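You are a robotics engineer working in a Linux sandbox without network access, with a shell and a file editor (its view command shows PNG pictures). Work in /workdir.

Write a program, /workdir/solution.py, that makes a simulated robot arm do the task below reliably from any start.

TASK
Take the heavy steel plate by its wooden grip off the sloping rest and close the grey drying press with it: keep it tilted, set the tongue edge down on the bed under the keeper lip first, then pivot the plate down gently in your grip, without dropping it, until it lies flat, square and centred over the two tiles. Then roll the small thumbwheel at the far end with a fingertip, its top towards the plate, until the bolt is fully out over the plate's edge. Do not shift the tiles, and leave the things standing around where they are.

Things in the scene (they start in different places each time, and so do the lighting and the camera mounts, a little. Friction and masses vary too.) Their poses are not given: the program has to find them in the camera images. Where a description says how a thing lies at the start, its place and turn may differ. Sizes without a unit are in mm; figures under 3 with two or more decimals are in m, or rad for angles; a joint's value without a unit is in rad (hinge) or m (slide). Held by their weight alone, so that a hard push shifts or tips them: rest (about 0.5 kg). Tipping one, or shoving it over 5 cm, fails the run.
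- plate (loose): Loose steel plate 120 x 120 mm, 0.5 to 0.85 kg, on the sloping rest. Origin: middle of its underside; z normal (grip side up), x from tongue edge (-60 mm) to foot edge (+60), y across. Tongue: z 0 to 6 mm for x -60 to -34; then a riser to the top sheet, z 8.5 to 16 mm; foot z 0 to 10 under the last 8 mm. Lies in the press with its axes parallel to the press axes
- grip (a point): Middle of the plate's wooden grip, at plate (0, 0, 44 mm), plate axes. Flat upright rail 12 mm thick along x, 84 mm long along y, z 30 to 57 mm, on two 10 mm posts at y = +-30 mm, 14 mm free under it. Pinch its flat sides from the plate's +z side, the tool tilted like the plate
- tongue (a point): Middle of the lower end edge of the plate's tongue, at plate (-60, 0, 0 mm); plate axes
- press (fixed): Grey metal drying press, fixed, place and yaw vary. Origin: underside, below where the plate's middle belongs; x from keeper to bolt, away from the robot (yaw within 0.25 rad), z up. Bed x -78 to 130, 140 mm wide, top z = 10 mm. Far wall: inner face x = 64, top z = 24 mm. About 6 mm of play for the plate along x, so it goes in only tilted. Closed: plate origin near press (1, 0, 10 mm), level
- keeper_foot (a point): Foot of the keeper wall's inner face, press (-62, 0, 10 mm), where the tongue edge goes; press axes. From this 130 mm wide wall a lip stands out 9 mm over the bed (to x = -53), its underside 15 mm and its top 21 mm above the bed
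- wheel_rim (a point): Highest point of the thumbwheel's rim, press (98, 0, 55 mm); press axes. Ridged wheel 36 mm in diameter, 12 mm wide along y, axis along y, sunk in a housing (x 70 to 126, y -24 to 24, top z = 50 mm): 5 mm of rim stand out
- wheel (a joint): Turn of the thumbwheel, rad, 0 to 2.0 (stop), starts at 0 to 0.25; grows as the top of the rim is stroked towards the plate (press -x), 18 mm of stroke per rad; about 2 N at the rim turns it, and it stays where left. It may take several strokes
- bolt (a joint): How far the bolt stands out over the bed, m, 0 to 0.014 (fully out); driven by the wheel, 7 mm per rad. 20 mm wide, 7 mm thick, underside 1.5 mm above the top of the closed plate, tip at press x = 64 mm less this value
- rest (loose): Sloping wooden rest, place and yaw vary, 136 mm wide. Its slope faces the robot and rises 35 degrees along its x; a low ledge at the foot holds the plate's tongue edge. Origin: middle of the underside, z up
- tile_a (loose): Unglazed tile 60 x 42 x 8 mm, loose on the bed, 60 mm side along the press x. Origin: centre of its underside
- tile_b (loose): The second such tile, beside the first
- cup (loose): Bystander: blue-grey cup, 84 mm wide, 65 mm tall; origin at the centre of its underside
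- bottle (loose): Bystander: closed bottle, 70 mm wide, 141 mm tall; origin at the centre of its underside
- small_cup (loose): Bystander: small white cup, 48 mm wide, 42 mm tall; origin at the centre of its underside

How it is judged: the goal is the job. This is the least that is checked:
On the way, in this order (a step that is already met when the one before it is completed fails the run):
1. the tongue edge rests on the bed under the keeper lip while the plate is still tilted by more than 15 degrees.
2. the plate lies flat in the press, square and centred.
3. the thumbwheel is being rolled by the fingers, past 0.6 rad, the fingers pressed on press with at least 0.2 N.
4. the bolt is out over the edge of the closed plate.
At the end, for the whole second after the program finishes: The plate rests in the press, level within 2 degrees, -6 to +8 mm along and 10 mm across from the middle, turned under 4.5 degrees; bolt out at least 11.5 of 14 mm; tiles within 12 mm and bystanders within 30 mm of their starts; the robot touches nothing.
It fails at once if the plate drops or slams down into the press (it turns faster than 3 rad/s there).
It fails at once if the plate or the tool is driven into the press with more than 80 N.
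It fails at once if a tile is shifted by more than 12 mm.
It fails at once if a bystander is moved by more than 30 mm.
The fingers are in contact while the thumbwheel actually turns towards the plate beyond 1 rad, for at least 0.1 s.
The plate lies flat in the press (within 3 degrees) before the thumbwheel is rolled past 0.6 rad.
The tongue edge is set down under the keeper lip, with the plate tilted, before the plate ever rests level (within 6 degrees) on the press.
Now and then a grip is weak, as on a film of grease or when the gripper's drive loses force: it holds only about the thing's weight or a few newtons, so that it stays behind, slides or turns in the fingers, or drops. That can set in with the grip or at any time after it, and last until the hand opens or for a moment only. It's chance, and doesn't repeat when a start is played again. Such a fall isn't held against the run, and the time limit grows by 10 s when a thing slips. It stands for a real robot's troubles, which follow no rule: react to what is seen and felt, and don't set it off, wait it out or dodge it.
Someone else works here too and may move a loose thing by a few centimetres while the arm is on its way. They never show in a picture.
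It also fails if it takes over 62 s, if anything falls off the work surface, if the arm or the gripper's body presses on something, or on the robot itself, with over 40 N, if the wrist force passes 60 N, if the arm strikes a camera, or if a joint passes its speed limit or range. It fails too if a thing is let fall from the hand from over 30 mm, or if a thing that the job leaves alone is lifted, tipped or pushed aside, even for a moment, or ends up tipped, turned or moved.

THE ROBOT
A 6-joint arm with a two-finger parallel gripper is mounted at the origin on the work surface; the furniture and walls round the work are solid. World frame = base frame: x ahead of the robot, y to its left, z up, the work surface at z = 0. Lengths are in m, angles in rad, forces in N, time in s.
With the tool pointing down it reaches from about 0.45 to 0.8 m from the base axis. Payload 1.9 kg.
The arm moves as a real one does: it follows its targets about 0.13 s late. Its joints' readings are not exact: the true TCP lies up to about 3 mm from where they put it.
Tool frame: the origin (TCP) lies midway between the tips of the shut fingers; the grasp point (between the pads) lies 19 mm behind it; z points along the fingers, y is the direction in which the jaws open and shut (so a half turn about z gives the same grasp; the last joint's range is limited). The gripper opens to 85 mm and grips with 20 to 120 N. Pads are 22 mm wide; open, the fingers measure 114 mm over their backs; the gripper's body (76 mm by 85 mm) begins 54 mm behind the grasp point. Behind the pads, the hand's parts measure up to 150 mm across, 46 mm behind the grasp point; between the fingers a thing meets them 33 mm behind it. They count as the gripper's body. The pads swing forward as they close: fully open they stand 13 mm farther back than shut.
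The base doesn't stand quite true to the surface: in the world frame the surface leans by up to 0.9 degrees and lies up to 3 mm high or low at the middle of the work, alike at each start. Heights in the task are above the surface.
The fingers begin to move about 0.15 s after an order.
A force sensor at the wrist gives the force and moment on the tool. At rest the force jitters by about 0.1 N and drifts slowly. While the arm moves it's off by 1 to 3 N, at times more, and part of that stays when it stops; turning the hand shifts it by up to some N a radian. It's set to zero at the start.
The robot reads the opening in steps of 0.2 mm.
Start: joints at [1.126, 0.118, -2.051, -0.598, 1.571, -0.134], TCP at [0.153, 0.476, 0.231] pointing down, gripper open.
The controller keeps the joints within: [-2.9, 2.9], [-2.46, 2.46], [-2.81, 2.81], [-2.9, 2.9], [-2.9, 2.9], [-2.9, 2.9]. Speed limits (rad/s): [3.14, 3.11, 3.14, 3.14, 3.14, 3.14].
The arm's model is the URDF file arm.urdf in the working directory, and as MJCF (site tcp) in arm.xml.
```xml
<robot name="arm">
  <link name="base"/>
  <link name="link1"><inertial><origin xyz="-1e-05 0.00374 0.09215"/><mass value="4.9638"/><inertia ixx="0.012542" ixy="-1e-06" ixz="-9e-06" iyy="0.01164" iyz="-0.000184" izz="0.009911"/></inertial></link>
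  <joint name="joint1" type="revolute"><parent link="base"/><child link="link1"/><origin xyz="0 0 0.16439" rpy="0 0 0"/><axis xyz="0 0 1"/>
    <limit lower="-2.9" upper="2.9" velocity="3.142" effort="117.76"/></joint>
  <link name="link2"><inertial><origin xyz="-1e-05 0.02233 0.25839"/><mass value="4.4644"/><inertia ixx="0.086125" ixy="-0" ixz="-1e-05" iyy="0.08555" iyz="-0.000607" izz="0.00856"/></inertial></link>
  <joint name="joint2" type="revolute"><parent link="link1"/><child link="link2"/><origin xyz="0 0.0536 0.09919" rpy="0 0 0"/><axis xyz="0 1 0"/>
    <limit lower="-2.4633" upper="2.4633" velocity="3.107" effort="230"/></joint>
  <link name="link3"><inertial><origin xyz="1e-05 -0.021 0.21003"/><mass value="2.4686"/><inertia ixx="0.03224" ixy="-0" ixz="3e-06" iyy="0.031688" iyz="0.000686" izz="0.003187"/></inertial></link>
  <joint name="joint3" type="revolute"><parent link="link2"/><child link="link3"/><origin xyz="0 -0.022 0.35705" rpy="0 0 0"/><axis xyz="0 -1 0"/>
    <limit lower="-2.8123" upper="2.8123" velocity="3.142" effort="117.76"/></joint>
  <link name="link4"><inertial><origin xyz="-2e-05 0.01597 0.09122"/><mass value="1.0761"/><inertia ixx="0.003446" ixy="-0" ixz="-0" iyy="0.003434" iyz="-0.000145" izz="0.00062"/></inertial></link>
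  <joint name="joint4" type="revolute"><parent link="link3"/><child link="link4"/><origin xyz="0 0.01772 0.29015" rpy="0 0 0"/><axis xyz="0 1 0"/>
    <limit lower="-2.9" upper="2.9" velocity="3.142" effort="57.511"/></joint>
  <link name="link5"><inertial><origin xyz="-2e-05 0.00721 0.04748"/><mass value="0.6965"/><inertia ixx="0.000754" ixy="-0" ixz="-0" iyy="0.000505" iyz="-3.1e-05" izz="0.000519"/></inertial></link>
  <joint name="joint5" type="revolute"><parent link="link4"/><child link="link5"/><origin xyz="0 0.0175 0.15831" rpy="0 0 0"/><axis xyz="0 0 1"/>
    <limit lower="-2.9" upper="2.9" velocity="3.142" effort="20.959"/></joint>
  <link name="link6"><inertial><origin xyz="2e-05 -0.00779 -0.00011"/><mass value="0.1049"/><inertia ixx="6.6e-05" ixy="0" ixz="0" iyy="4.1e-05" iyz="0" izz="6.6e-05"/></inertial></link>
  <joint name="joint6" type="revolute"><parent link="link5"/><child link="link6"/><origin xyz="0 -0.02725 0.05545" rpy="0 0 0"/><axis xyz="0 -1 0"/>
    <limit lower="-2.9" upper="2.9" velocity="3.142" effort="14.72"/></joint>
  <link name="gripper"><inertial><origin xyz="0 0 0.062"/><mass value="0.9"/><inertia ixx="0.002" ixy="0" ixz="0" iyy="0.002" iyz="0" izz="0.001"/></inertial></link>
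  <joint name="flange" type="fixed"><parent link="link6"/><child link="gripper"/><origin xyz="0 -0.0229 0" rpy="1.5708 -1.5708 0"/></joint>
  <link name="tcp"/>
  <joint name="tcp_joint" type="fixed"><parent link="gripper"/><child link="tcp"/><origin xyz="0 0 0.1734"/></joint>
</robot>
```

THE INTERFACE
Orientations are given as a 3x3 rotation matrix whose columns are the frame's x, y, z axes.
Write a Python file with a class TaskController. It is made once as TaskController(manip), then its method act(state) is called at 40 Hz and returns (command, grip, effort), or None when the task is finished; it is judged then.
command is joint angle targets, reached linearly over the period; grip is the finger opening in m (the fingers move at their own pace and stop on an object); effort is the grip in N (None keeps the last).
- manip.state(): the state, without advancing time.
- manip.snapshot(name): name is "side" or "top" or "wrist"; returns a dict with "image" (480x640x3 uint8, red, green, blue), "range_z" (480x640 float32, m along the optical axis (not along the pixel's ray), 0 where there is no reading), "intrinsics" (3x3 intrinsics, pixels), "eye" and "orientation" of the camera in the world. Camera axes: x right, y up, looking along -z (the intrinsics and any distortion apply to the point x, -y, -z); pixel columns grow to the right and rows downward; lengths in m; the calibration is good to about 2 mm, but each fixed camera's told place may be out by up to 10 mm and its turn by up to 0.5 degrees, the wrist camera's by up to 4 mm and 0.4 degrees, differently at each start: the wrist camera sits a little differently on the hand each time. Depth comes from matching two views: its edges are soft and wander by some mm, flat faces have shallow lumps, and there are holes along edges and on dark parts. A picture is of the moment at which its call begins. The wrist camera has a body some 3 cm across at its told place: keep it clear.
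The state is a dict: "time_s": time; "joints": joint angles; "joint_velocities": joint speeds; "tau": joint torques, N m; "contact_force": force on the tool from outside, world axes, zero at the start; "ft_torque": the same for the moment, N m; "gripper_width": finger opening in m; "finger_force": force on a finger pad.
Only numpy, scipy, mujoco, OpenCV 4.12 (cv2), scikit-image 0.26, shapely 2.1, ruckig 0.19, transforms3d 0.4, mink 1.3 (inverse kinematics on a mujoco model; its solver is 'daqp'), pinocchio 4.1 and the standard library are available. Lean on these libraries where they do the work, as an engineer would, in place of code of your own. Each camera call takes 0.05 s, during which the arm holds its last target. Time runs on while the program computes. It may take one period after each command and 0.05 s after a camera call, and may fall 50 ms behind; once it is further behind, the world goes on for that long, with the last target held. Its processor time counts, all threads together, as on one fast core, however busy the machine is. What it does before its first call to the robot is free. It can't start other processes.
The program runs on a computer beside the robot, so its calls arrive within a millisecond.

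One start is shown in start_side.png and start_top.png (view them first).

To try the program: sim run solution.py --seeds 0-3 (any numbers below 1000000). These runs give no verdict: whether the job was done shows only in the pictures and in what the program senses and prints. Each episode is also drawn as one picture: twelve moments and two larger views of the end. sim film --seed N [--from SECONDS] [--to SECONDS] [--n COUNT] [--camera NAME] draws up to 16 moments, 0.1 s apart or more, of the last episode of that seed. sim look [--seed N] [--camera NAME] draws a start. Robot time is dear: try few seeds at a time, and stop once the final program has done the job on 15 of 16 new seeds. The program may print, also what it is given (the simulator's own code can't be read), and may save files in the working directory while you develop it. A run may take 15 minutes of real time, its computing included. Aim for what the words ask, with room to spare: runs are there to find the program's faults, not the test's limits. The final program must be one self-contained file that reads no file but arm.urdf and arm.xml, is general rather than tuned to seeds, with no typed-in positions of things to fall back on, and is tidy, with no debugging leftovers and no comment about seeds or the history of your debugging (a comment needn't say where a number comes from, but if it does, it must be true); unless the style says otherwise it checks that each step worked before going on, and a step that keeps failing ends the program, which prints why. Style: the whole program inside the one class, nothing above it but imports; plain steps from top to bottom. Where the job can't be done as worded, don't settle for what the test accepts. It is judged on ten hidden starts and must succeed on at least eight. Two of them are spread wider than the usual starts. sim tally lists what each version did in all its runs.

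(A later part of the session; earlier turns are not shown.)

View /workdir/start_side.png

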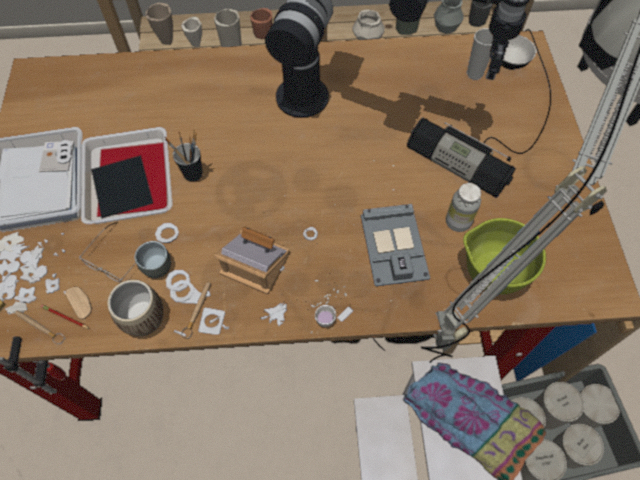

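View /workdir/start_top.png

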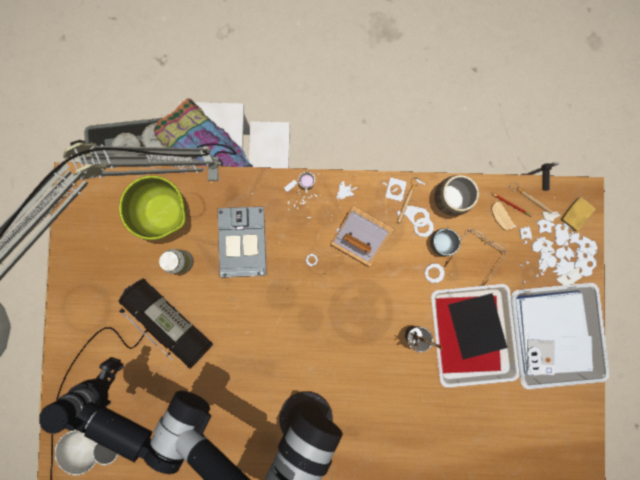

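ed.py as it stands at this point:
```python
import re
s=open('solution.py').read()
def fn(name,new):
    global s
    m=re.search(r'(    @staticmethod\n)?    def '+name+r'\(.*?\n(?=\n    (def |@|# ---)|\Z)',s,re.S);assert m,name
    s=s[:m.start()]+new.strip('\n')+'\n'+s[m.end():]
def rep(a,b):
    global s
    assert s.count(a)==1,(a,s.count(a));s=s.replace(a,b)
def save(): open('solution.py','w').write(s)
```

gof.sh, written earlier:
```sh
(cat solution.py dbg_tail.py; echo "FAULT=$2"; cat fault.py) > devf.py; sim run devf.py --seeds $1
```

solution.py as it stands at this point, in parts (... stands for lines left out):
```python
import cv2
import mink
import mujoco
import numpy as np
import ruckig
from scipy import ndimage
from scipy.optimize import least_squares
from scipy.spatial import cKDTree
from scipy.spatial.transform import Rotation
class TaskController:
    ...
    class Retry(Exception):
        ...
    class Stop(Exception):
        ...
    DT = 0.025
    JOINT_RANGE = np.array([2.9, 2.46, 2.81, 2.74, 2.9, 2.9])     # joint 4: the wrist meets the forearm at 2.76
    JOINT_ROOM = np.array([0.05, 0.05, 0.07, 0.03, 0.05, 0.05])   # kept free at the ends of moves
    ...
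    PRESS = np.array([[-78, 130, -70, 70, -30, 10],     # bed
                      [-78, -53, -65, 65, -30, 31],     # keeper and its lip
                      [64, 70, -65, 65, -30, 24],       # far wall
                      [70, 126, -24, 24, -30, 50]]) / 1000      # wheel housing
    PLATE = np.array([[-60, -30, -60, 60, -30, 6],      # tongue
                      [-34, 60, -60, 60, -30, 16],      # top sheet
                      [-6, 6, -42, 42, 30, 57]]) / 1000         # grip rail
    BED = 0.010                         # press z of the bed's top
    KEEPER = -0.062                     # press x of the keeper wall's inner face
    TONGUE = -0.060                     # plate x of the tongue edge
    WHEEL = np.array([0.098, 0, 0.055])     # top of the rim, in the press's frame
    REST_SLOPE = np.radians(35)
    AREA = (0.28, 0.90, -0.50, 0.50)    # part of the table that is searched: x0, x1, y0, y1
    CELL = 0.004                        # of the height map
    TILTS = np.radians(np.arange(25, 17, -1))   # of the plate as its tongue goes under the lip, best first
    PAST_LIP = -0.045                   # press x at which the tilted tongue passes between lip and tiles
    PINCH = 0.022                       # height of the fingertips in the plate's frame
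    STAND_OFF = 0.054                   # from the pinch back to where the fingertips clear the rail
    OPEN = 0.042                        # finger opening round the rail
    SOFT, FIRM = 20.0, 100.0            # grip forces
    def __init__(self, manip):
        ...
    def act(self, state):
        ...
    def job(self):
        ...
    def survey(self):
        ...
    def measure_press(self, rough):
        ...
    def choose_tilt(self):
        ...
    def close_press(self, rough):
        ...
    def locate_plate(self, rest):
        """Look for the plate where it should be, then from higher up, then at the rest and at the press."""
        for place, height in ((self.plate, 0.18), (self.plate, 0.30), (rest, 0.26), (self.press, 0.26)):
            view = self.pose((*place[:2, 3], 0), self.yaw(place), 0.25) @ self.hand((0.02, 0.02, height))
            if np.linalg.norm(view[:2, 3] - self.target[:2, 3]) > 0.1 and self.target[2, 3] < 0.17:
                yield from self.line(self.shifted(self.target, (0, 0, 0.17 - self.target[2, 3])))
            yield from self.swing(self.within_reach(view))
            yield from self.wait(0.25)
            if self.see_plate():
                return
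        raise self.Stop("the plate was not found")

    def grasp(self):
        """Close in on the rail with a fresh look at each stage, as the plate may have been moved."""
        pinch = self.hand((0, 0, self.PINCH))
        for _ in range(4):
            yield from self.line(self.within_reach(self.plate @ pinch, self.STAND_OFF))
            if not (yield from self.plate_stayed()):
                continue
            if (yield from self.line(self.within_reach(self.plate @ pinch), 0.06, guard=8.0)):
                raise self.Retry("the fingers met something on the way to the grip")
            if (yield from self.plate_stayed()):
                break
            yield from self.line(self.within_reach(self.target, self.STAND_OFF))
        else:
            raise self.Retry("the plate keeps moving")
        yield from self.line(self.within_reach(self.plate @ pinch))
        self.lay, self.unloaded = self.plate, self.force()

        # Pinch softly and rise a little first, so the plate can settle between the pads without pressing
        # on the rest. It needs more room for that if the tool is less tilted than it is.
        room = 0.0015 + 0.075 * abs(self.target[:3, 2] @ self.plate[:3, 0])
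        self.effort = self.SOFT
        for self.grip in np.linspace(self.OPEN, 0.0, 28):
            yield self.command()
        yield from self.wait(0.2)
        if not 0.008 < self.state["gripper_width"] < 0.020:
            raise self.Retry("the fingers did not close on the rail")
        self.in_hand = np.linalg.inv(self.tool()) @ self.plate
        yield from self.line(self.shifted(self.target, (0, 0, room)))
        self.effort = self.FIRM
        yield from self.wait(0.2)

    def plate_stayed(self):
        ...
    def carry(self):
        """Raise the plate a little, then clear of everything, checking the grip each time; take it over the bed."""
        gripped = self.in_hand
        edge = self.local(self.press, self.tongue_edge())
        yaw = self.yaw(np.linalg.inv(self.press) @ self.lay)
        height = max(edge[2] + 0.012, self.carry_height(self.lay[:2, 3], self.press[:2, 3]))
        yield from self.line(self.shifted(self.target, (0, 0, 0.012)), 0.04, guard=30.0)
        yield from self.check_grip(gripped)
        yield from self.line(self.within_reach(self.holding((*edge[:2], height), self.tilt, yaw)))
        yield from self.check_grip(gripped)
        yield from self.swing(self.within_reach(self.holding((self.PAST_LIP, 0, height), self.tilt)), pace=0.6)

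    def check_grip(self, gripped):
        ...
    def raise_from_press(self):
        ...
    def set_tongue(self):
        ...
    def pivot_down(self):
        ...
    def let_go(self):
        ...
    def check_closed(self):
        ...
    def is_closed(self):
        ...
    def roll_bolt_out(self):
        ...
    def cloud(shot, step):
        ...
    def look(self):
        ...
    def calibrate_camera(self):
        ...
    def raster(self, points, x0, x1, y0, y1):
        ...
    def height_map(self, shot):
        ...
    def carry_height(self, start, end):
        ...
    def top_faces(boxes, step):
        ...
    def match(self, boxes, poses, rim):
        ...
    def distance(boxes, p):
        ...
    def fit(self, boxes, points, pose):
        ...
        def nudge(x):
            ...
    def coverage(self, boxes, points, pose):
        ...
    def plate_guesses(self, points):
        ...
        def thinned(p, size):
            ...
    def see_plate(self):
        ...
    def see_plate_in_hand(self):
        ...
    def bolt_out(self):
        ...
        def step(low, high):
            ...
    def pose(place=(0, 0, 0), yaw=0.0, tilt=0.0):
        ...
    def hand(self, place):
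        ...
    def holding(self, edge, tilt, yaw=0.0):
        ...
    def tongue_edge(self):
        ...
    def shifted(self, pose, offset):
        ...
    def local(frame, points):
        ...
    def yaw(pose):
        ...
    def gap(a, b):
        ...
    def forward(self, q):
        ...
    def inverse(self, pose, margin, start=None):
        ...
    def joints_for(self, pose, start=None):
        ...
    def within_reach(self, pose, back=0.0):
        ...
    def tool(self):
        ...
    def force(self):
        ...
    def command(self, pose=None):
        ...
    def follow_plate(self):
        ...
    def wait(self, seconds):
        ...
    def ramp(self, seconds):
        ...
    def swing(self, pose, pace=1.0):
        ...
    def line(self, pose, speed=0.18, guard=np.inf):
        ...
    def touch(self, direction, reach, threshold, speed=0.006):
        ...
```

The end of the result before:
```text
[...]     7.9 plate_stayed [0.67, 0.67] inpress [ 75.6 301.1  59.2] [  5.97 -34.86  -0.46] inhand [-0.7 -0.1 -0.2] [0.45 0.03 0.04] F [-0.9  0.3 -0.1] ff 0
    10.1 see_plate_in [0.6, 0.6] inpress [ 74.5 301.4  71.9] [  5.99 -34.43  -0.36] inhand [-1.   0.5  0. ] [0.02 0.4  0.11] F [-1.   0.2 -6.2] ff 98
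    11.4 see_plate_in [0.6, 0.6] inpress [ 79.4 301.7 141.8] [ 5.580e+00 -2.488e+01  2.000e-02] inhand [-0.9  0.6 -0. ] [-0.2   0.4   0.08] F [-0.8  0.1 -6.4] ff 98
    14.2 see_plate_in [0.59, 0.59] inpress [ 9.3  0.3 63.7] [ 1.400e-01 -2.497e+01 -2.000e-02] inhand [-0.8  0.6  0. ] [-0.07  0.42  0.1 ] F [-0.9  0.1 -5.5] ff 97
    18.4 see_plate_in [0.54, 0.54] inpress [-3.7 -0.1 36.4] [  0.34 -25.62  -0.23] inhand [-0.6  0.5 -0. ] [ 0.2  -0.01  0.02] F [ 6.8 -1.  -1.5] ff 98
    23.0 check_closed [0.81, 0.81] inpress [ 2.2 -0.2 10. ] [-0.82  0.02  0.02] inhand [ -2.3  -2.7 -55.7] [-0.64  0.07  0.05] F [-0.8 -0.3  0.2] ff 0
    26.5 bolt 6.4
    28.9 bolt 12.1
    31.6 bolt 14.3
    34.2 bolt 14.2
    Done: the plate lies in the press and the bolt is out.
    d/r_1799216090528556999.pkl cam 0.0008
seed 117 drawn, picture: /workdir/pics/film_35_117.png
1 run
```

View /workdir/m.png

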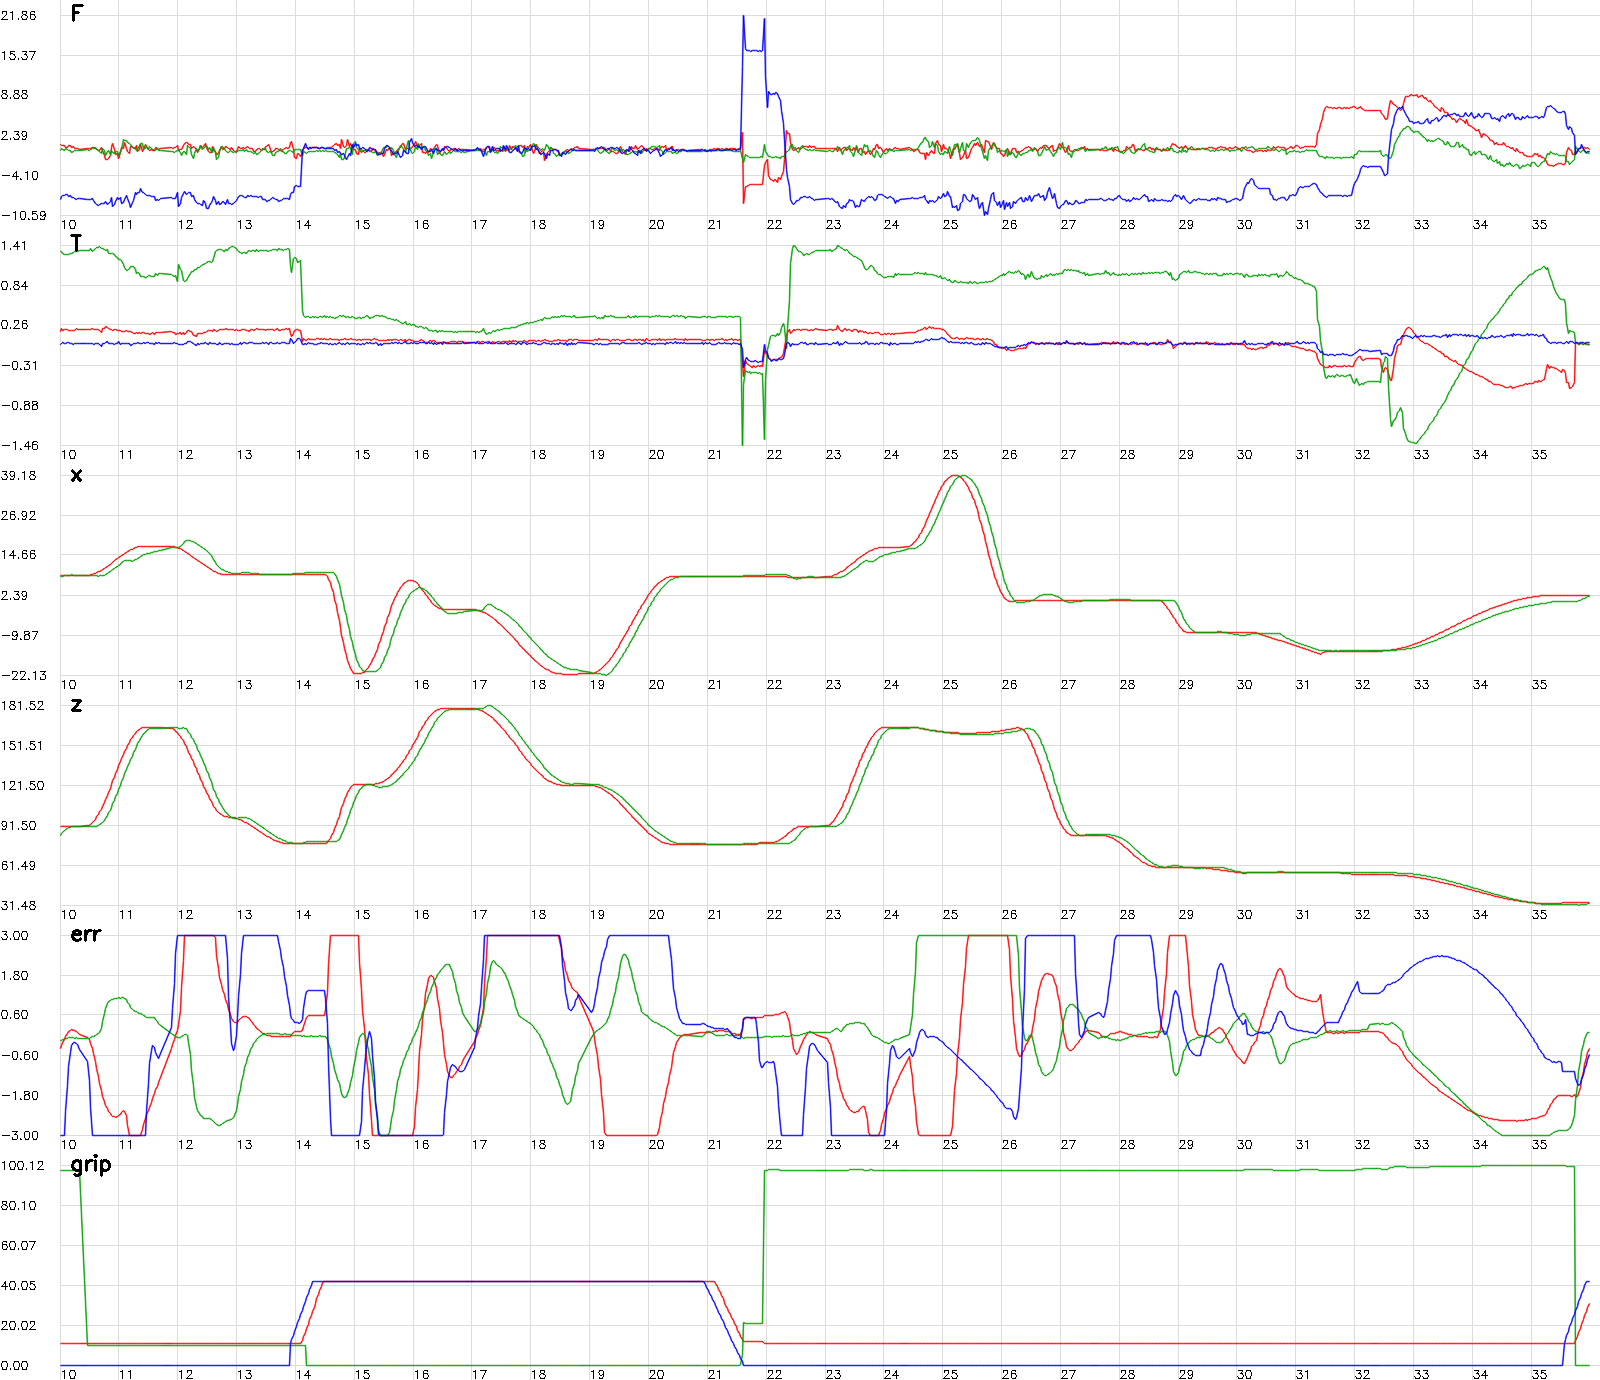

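```bash
cd /workdir; cat > e10.py <<'E'
from ed import *
rep("        pinch = self.hand((0, 0, self.PINCH))\n","        pinch = self.hand((0.0015, 0, self.PINCH))      # a little uphill: the ledge won't let the plate yield downhill\n")
rep('''        """Look for the plate where it should be, then from higher up, then at the rest and at the press."""
''','''        """Look for the plate under the hand, where it should be, from higher up, then at the rest and the press."""
        if np.linalg.norm(self.target[:3, 3] - self.plate[:3, 3]) < 0.11:
            yield from self.wait(0.25)
            stand_off = 0, 0, self.PINCH + self.STAND_OFF
            if self.see_plate() and np.linalg.norm(self.local(self.plate, self.target[:3, 3]) - stand_off) < 0.02:
                return
''')
rep("(0, 0, 0.012)), 0.04, guard=30.0)","(0, 0, 0.012)), 0.04, guard=40.0)")
save()
E
python e10.py; awk 'length>120' solution.py; sh gof.sh 105 0 | cut -c1-170;  python pl.py -1 7 30; sim run solution.py --seeds 2000-2007
```

View /workdir/m.png

```text
seed 105: ran (47.63 s, 1.83 s of it while the program computed)
  peaks (forces smoothed over 0.04 s; joint_speed as a share of its limit): {'wrist_N': 16.38, 'joint_speed': 0.4}
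  printed:
    4.3 locate_plate [0.74, 0.74] inpress [  4.9 195.4  58.8] [ -1.13 -34.84  -0.05] inhand [-19.4 -37.9 -97.3] [ -0.23 -20.11  -0.18] F [-0.1 -0.7 -0.1] ff 0
    6.4 plate_stayed [0.84, 0.84] inpress [  4.  196.   59.1] [ -0.58 -34.86  -0.6 ] inhand [  1.   -0.2 -53.5] [ 0.38 -4.02 -0.25] F [ 0.  -0.3  0.1] ff 0
    8.2 plate_stayed [0.66, 0.66] inpress [  4. 196.  59.] [ -0.89 -34.81  -0.42] inhand [ 0.6 -0.  -0.3] [-0.25 -2.92  0.01] F [-0.4 -0.3 -0.1] ff 0
    10.5 see_plate_in [0.64, 0.64] inpress [  3.9 195.8  76.2] [ -0.41 -32.58  -0.65] inhand [ 0.3 -0.  -0.3] [ 0.44 -0.75  0.05] F [-0.2 -0.5 -7.2] ff 97
    weak from 10.5167
    12.0 see_plate_in [0.64, 0.64] inpress [  8.3 195.8 142.9] [ -1.18 -24.88  -0.07] inhand [ 0.3  0.2 -0.3] [ 0.37 -0.76 -0.  ] F [ 0.1 -0.3 -7.7] ff 10
    14.2 s: the grip is too weak for the plate; trying again
    15.6 locate_plate [0.84, 0.84] inpress [  4.4 195.9  59.2] [ -1.05 -34.89  -0.43] inhand [  0.9  -0.  -55.8] [ 0.21 -3.49 -0.09] F [ 0.1 -0.8 -0.1] ff 0
    16.2 plate_stayed [0.84, 0.84] inpress [  4.4 195.9  59.1] [ -0.96 -34.85  -0.5 ] inhand [  1.6  -0.  -54.6] [ 0.15 -3.95 -0.02] F [-0.3 -0.7  0. ] ff 0
    18.1 plate_stayed [0.66, 0.66] inpress [  4.3 195.7  59. ] [ -0.85 -34.8   -0.53] inhand [ 0.3 -0.1 -0.3] [ 0.09 -2.91  0.04] F [ 0.1 -0.5  0. ] ff 0
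    20.4 see_plate_in [0.64, 0.64] inpress [  4.5 195.7  75.6] [ -0.72 -32.57  -0.62] inhand [ 0.4  0.1 -1. ] [ 0.14 -0.76 -0.02] F [-0.3 -0.4 -7.4] ff 97
    21.8 see_plate_in [0.64, 0.64] inpress [  7.3 195.4 143. ] [ -1.2  -24.81   0.05] inhand [ 0.3  0.1 -1. ] [ 0.06 -0.69  0.02] F [-0.  -0.6 -7.2] ff 97
    24.5 see_plate_in [0.64, 0.64] inpress [ 9.7  0.2 64.1] [ -0.06 -25.08   0.03] inhand [ 0.4  0.2 -0.9] [-0.02 -0.73  0.02] F [ 0.2 -0.5 -7.1] ff 97
    28.8 see_plate_in [0.57, 0.57] inpress [-6.  -0.4 36.1] [  0.5  -25.28  -0.39] inhand [ 0.3 -0.1 -1. ] [ 0.42 -0.89 -0.15] F [ 6.4 -1.7 -2.9] ff 98
    33.6 check_closed [0.79, 0.79] inpress [-0.2  0.5 10. ] [-0.17 -0.07 -0.01] inhand [ -1.9  -1.8 -57.3] [ 0.24 -0.9  -0.15] F [-0.1 -0.5 -0.2] ff 0
    37.7 bolt 7.9
    40.3 bolt 13.1
    42.8 bolt 14.6
    45.5 bolt 14.1
    Done: the plate lies in the press and the bolt is out.
    d/r_1799216148818461521.pkl cam -0.0028
seed 105 drawn, picture: /workdir/pics/film_36_105.png
1 run
seed 2000: ran (36.82 s, 1.04 s of it while the program computed)
  peaks (forces smoothed over 0.04 s; joint_speed as a share of its limit): {'wrist_N': 14.9, 'joint_speed': 0.57}
  printed:
    Done: the plate lies in the press and the bolt is out.
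seed 2001: ran (34.91 s, 1.16 s of it while the program computed)
  peaks (forces smoothed over 0.04 s; joint_speed as a share of its limit): {'wrist_N': 14.23, 'joint_speed': 0.57}
  printed:
    Done: the plate lies in the press and the bolt is out.
seed 2002: ran (37.88 s, 1.11 s of it while the program computed)
  peaks (forces smoothed over 0.04 s; joint_speed as a share of its limit): {'wrist_N': 15.33, 'joint_speed': 0.57}
  printed:
    Done: the plate lies in the press and the bolt is out.
seed 2003: ran (35.02 s, 1.17 s of it while the program computed)
  peaks (forces smoothed over 0.04 s; joint_speed as a share of its limit): {'wrist_N': 14.86, 'joint_speed': 0.57}
  printed:
    Done: the plate lies in the press and the bolt is out.
seed 2004: ran (37.62 s, 1.22 s of it while the program computed)
  peaks (forces smoothed over 0.04 s; joint_speed as a share of its limit): {'wrist_N': 15.05, 'joint_speed': 0.47}
  printed:
    Done: the plate lies in the press and the bolt is out.
seed 2005: ran (35.35 s, 1.15 s of it while the program computed)
  peaks (forces smoothed over 0.04 s; joint_speed as a share of its limit): {'wrist_N': 14.52, 'joint_speed': 0.4}
  printed:
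    Done: the plate lies in the press and the bolt is out.
seed 2006: ran (35.45 s, 1.25 s of it while the program computed)
  peaks (forces smoothed over 0.04 s; joint_speed as a share of its limit): {'wrist_N': 16.54, 'joint_speed': 0.38}
  printed:
    Done: the plate lies in the press and the bolt is out.
seed 2007: ran (37.81 s, 1.13 s of it while the program computed)
  peaks (forces smoothed over 0.04 s; joint_speed as a share of its limit): {'wrist_N': 15.26, 'joint_speed': 0.57}
  printed:
    Done: the plate lies in the press and the bolt is out.
seed 2000 drawn, picture: /workdir/pics/film_44_2000.png
seed 2001 drawn, picture: /workdir/pics/film_44_2001.png
seed 2002 drawn, picture: /workdir/pics/film_44_2002.png
seed 2003 drawn, picture: /workdir/pics/film_44_2003.png
seed 2004 drawn, picture: /workdir/pics/film_44_2004.png
seed 2005 drawn, picture: /workdir/pics/film_44_2005.png
seed 2006 drawn, picture: /workdir/pics/film_44_2006.png
seed 2007 drawn, picture: /workdir/pics/film_44_2007.png
8 run
```

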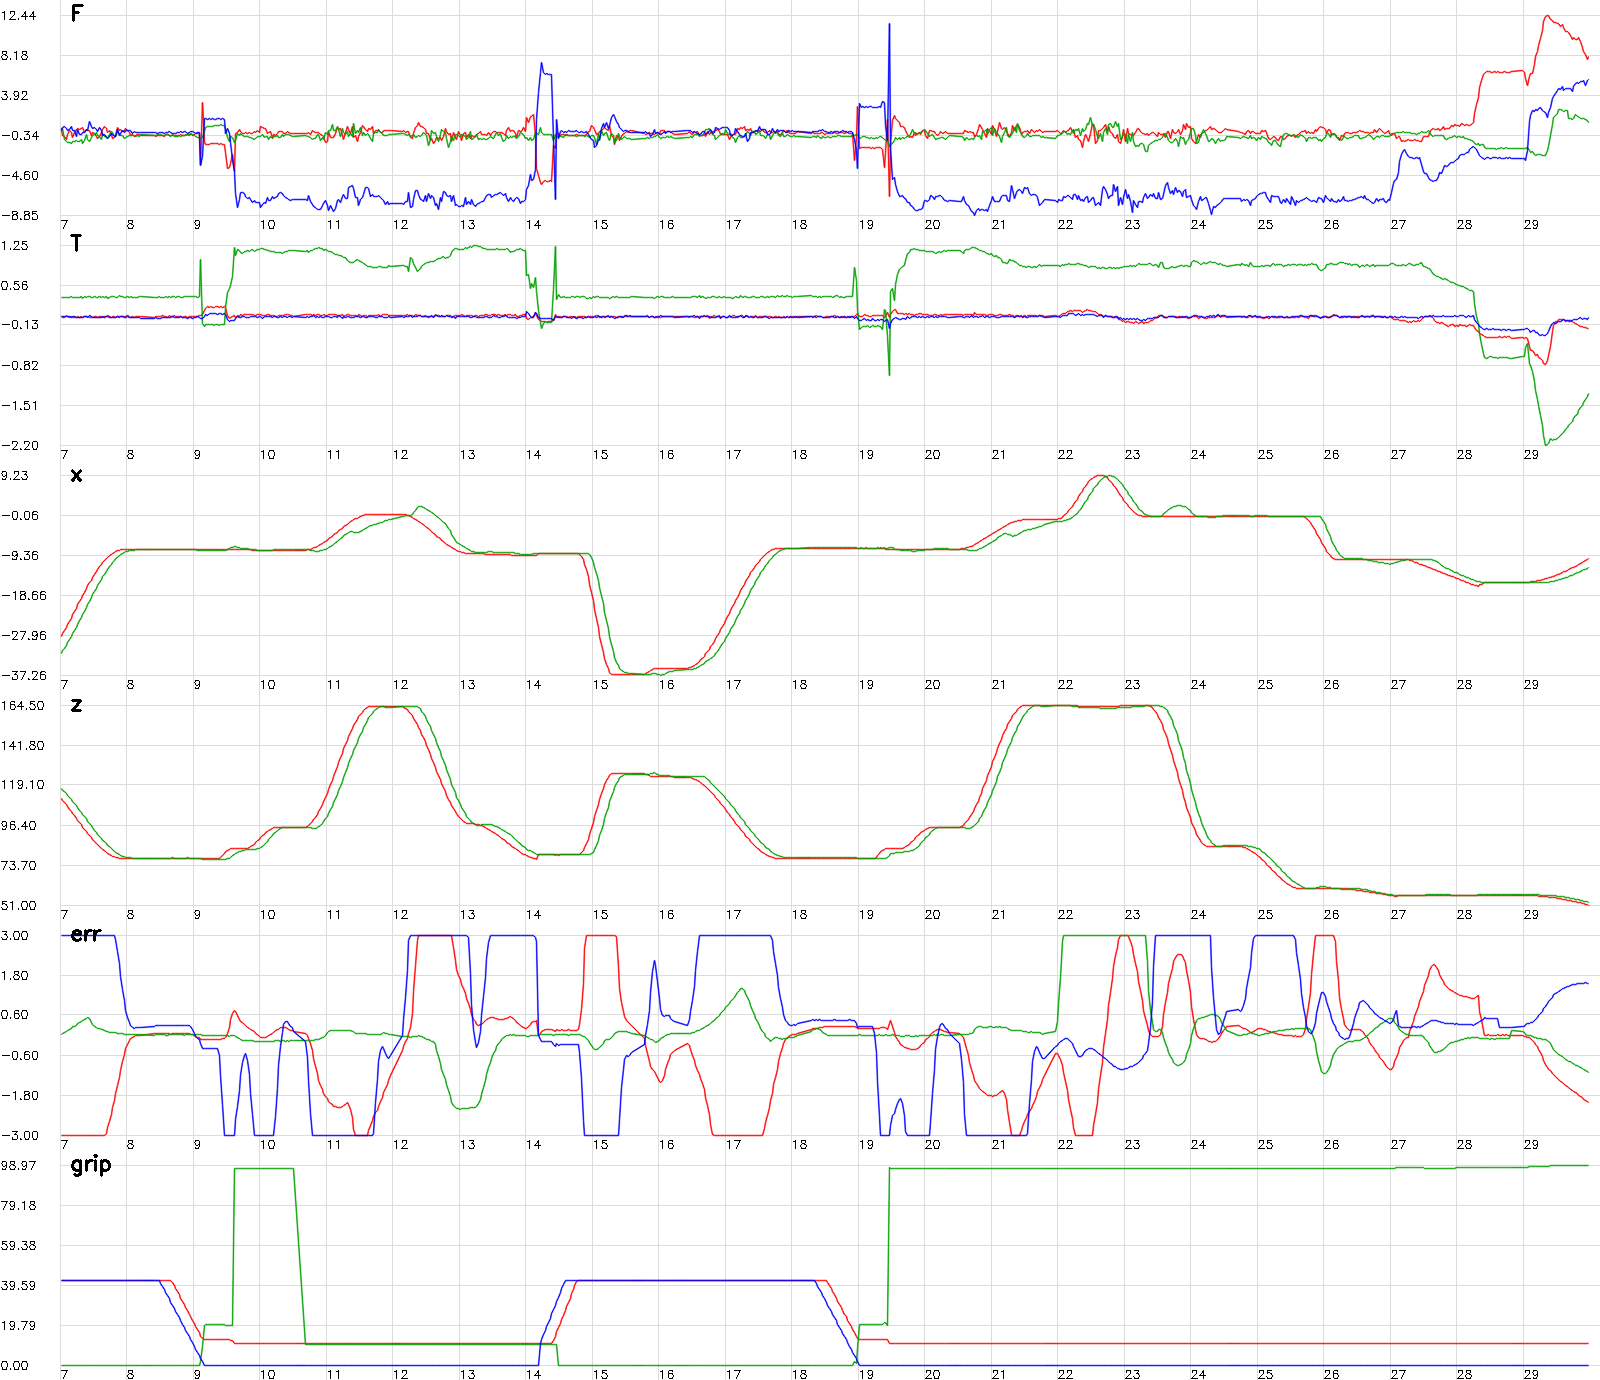

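```bash
cd /workdir; sim run solution.py --seeds 2008-2015 | grep -v drawn; python -c "
import cv2,numpy as np,glob
ims=[]
for s in range(2000,2016):
    I=cv2.imread(glob.glob(f'pics/film_*_{s}.png')[0]);a=I[750:1020,200:600].copy();cv2.putText(a,str(s),(5,20),0,.6,(0,0,255),2);ims.append(a)
cv2.imwrite('m.png',np.vstack([np.hstack(ims[i:i+4]) for i in range(0,16,4)]))
ims=[]
for s in range(2000,2016):
    I=cv2.imread(glob.glob(f'pics/film_*_{s}.png')[0]);ims.append(np.hstack([cv2.resize(I[40:170,50:270],None,fx=1.1,fy=1.1),cv2.resize(I[490:620,950:1170],None,fx=1.1,fy=1.1)]))
cv2.imwrite('m2.png',np.vstack([np.hstack(ims[i:i+4]) for i in range(0,16,4)]))"; sim tally | tail -30
```

View /workdir/m.png

View /workdir/m2.png

```text
seed 2008: ran (37.92 s, 1.12 s of it while the program computed)
  peaks (forces smoothed over 0.04 s; joint_speed as a share of its limit): {'wrist_N': 13.8, 'joint_speed': 0.57}
  printed:
    Done: the plate lies in the press and the bolt is out.
seed 2009: ran (34.96 s, 1.16 s of it while the program computed)
  peaks (forces smoothed over 0.04 s; joint_speed as a share of its limit): {'wrist_N': 15.57, 'joint_speed': 0.38}
  printed:
    Done: the plate lies in the press and the bolt is out.
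seed 2010: ran (34.71 s, 1.36 s of it while the program computed)
  peaks (forces smoothed over 0.04 s; joint_speed as a share of its limit): {'wrist_N': 14.94, 'joint_speed': 0.38}
  printed:
    Done: the plate lies in the press and the bolt is out.
seed 2011: ran (34.04 s, 1.19 s of it while the program computed)
  peaks (forces smoothed over 0.04 s; joint_speed as a share of its limit): {'wrist_N': 16.15, 'joint_speed': 0.57}
  printed:
    Done: the plate lies in the press and the bolt is out.
seed 2012: ran (35.87 s, 1.19 s of it while the program computed)
  peaks (forces smoothed over 0.04 s; joint_speed as a share of its limit): {'wrist_N': 15.34, 'joint_speed': 0.4}
  printed:
    Done: the plate lies in the press and the bolt is out.
seed 2013: ran (34.13 s, 1.2 s of it while the program computed)
  peaks (forces smoothed over 0.04 s; joint_speed as a share of its limit): {'wrist_N': 14.13, 'joint_speed': 0.38}
  printed:
    Done: the plate lies in the press and the bolt is out.
seed 2014: ran (33.79 s, 1.12 s of it while the program computed)
  peaks (forces smoothed over 0.04 s; joint_speed as a share of its limit): {'wrist_N': 18.19, 'joint_speed': 0.46}
  printed:
    Done: the plate lies in the press and the bolt is out.
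seed 2015: ran (35.06 s, 1.26 s of it while the program computed)
  peaks (forces smoothed over 0.04 s; joint_speed as a share of its limit): {'wrist_N': 14.82, 'joint_speed': 0.57}
  printed:
    Done: the plate lies in the press and the bolt is out.
8 run
versions 1-10: 18 runs
version 11, probe.py: 1 runs, on seeds 129; peak wrist force 1 N, highest fall 0 mm, largest shift of a thing to be left alone 0 mm
version 12, devf.py: 1 runs, on seeds 5; peak wrist force 17 N, highest fall 0 mm, largest shift of a thing to be left alone 3 mm
version 13, dev.py: 1 runs, on seeds 126; peak wrist force 21 N, highest fall 0 mm, largest shift of a thing to be left alone 1 mm
version 14, devf.py: 1 runs, on seeds 2; peak wrist force 14 N, highest fall 0 mm, largest shift of a thing to be left alone 0 mm
version 15, devf.py: 1 runs, on seeds 2; peak wrist force 14 N, highest fall 105 mm, largest shift of a thing to be left alone 4 mm
version 16, devf.py: 1 runs, on seeds 3; peak wrist force 22 N, highest fall 9 mm, largest shift of a thing to be left alone 0 mm
version 17, dev.py: 8 runs, on seeds 100-107; peak wrist force 22 N, highest fall 0 mm, largest shift of a thing to be left alone 1 mm
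version 18, devf.py: 1 runs, on seeds 112; peak wrist force 14 N, highest fall 0 mm, largest shift of a thing to be left alone 1 mm
version 19, devf.py: 1 runs, on seeds 112; peak wrist force 19 N, highest fall 0 mm, largest shift of a thing to be left alone 1 mm
version 20, dev.py: 1 runs, on seeds 117; peak wrist force 15 N, highest fall 0 mm, largest shift of a thing to be left alone 2 mm
version 21, devf.py: 1 runs, on seeds 105; peak wrist force 16 N, highest fall 0 mm, largest shift of a thing to be left alone 2 mm
version 22, solution.py as it stands: 16 runs, on seeds 2000-2015; peak wrist force 18 N, highest fall 0 mm, largest shift of a thing to be left alone 1 mm
```

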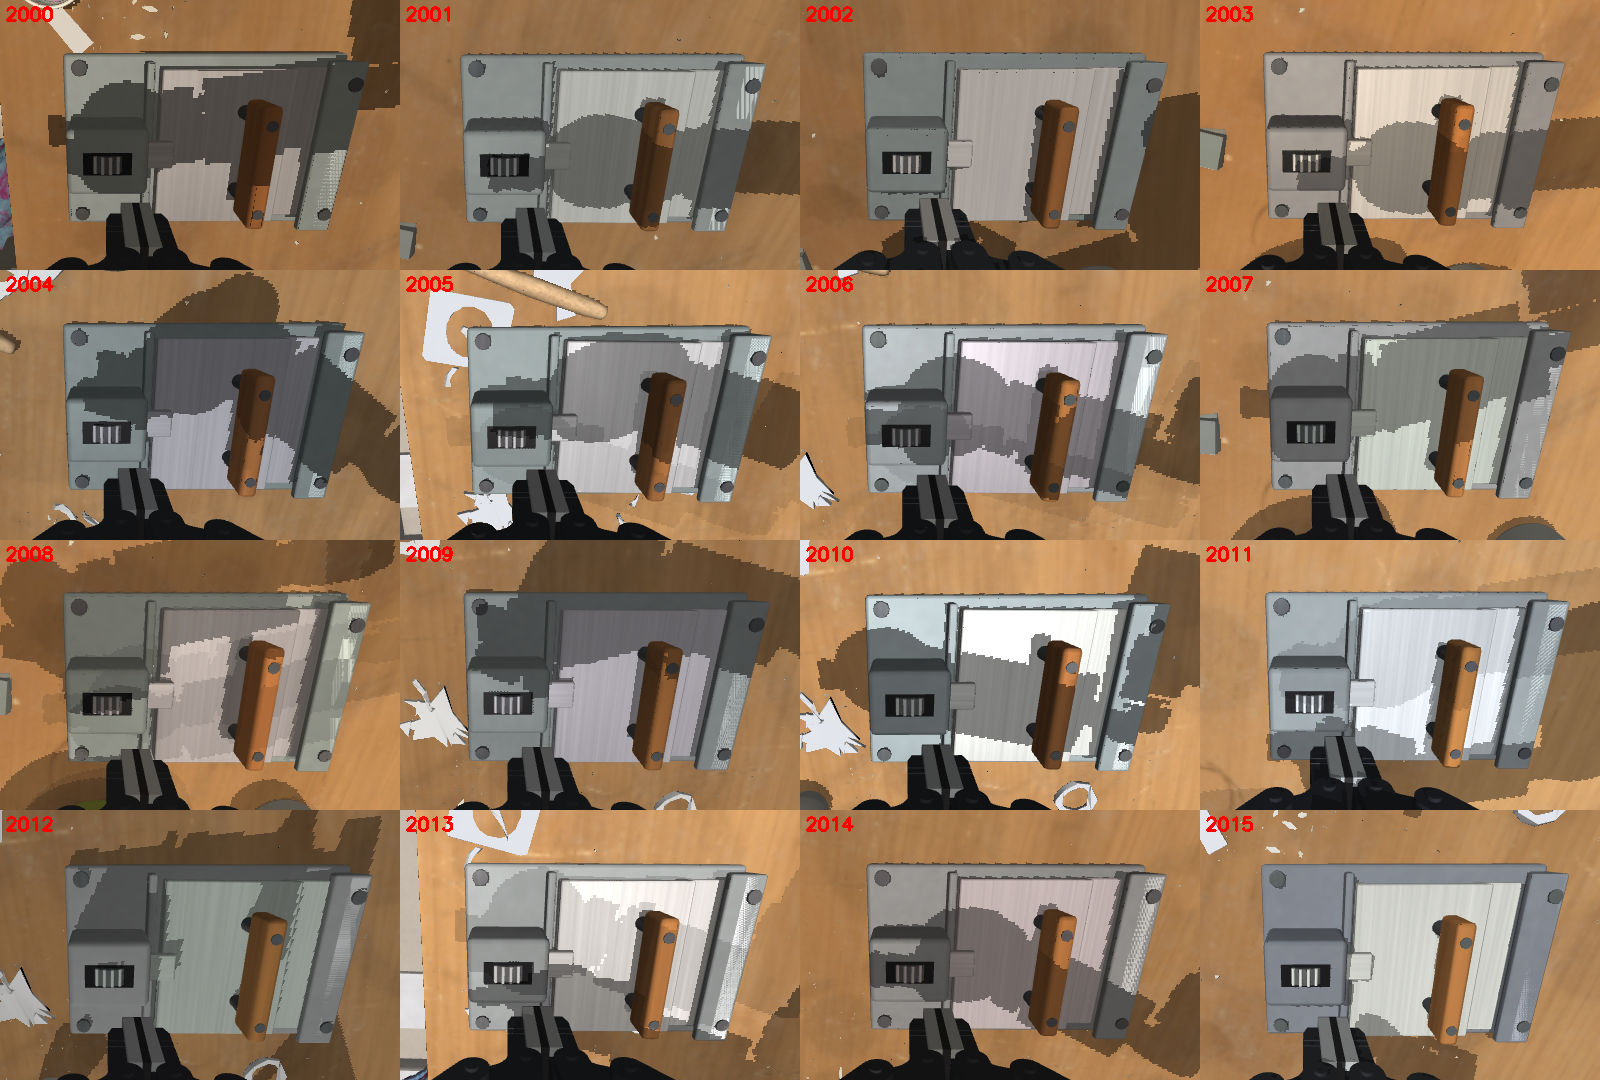

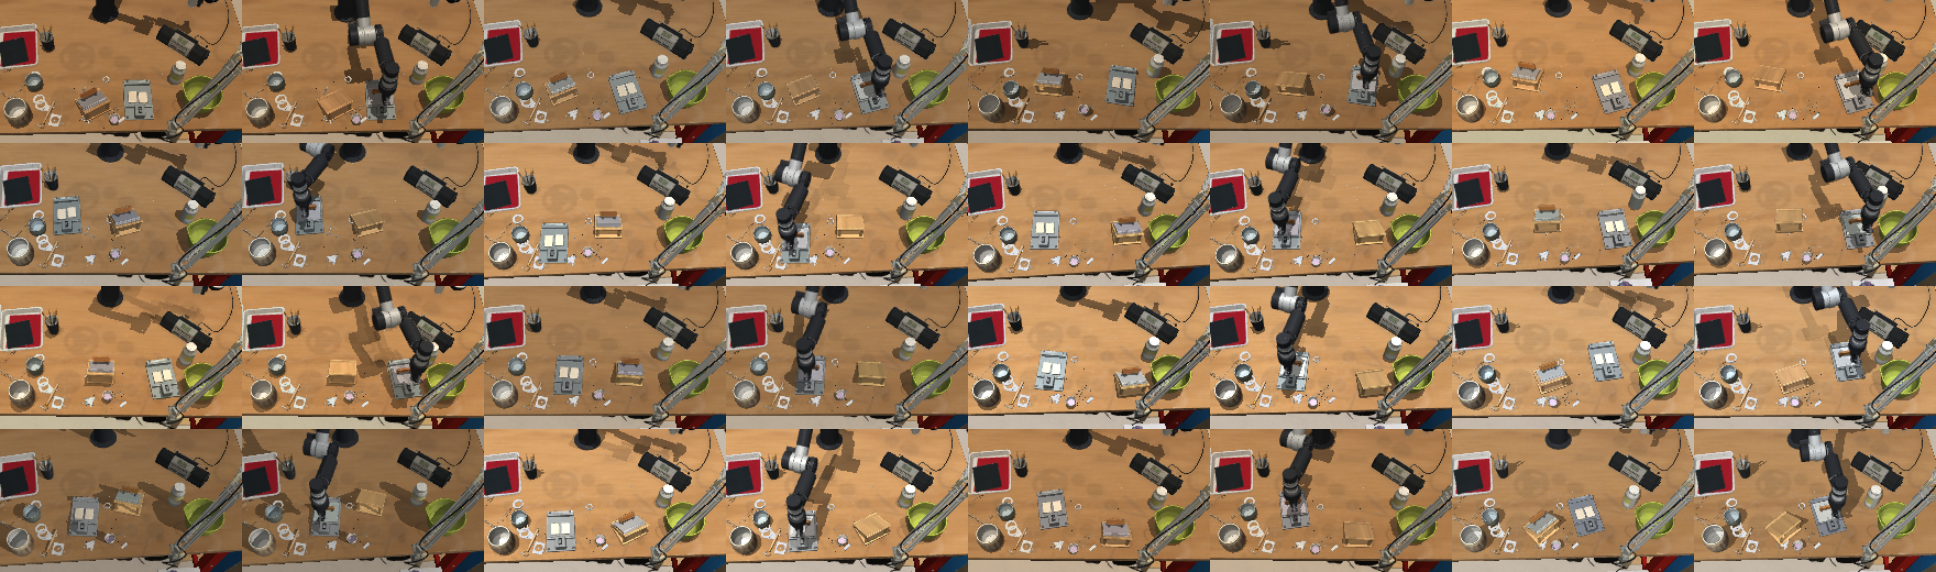

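```bash
cd /workdir; grep -n -i -E "seed|debug|pickle|open\(|print" solution.py; wc -l solution.py; sim tally | head -3
```

```text
82:            print(f"Stopped: {why}")
93:        print("Done: the plate lies in the press and the bolt is out.")
141:                print(f"{self.state['time_s']:.1f} s: {why}; trying again")
264:            print(f"{self.state['time_s']:.1f} s: the tongue is not at the keeper's foot; setting it again")
657 solution.py
versions 1-10: 18 runs
version 11, probe.py: 1 runs, on seeds 129; peak wrist force 1 N, highest fall 0 mm, largest shift of a thing to be left alone 0 mm
version 12, devf.py: 1 runs, on seeds 5; peak wrist force 17 N, highest fall 0 mm, largest shift of a thing to be left alone 3 mm
```

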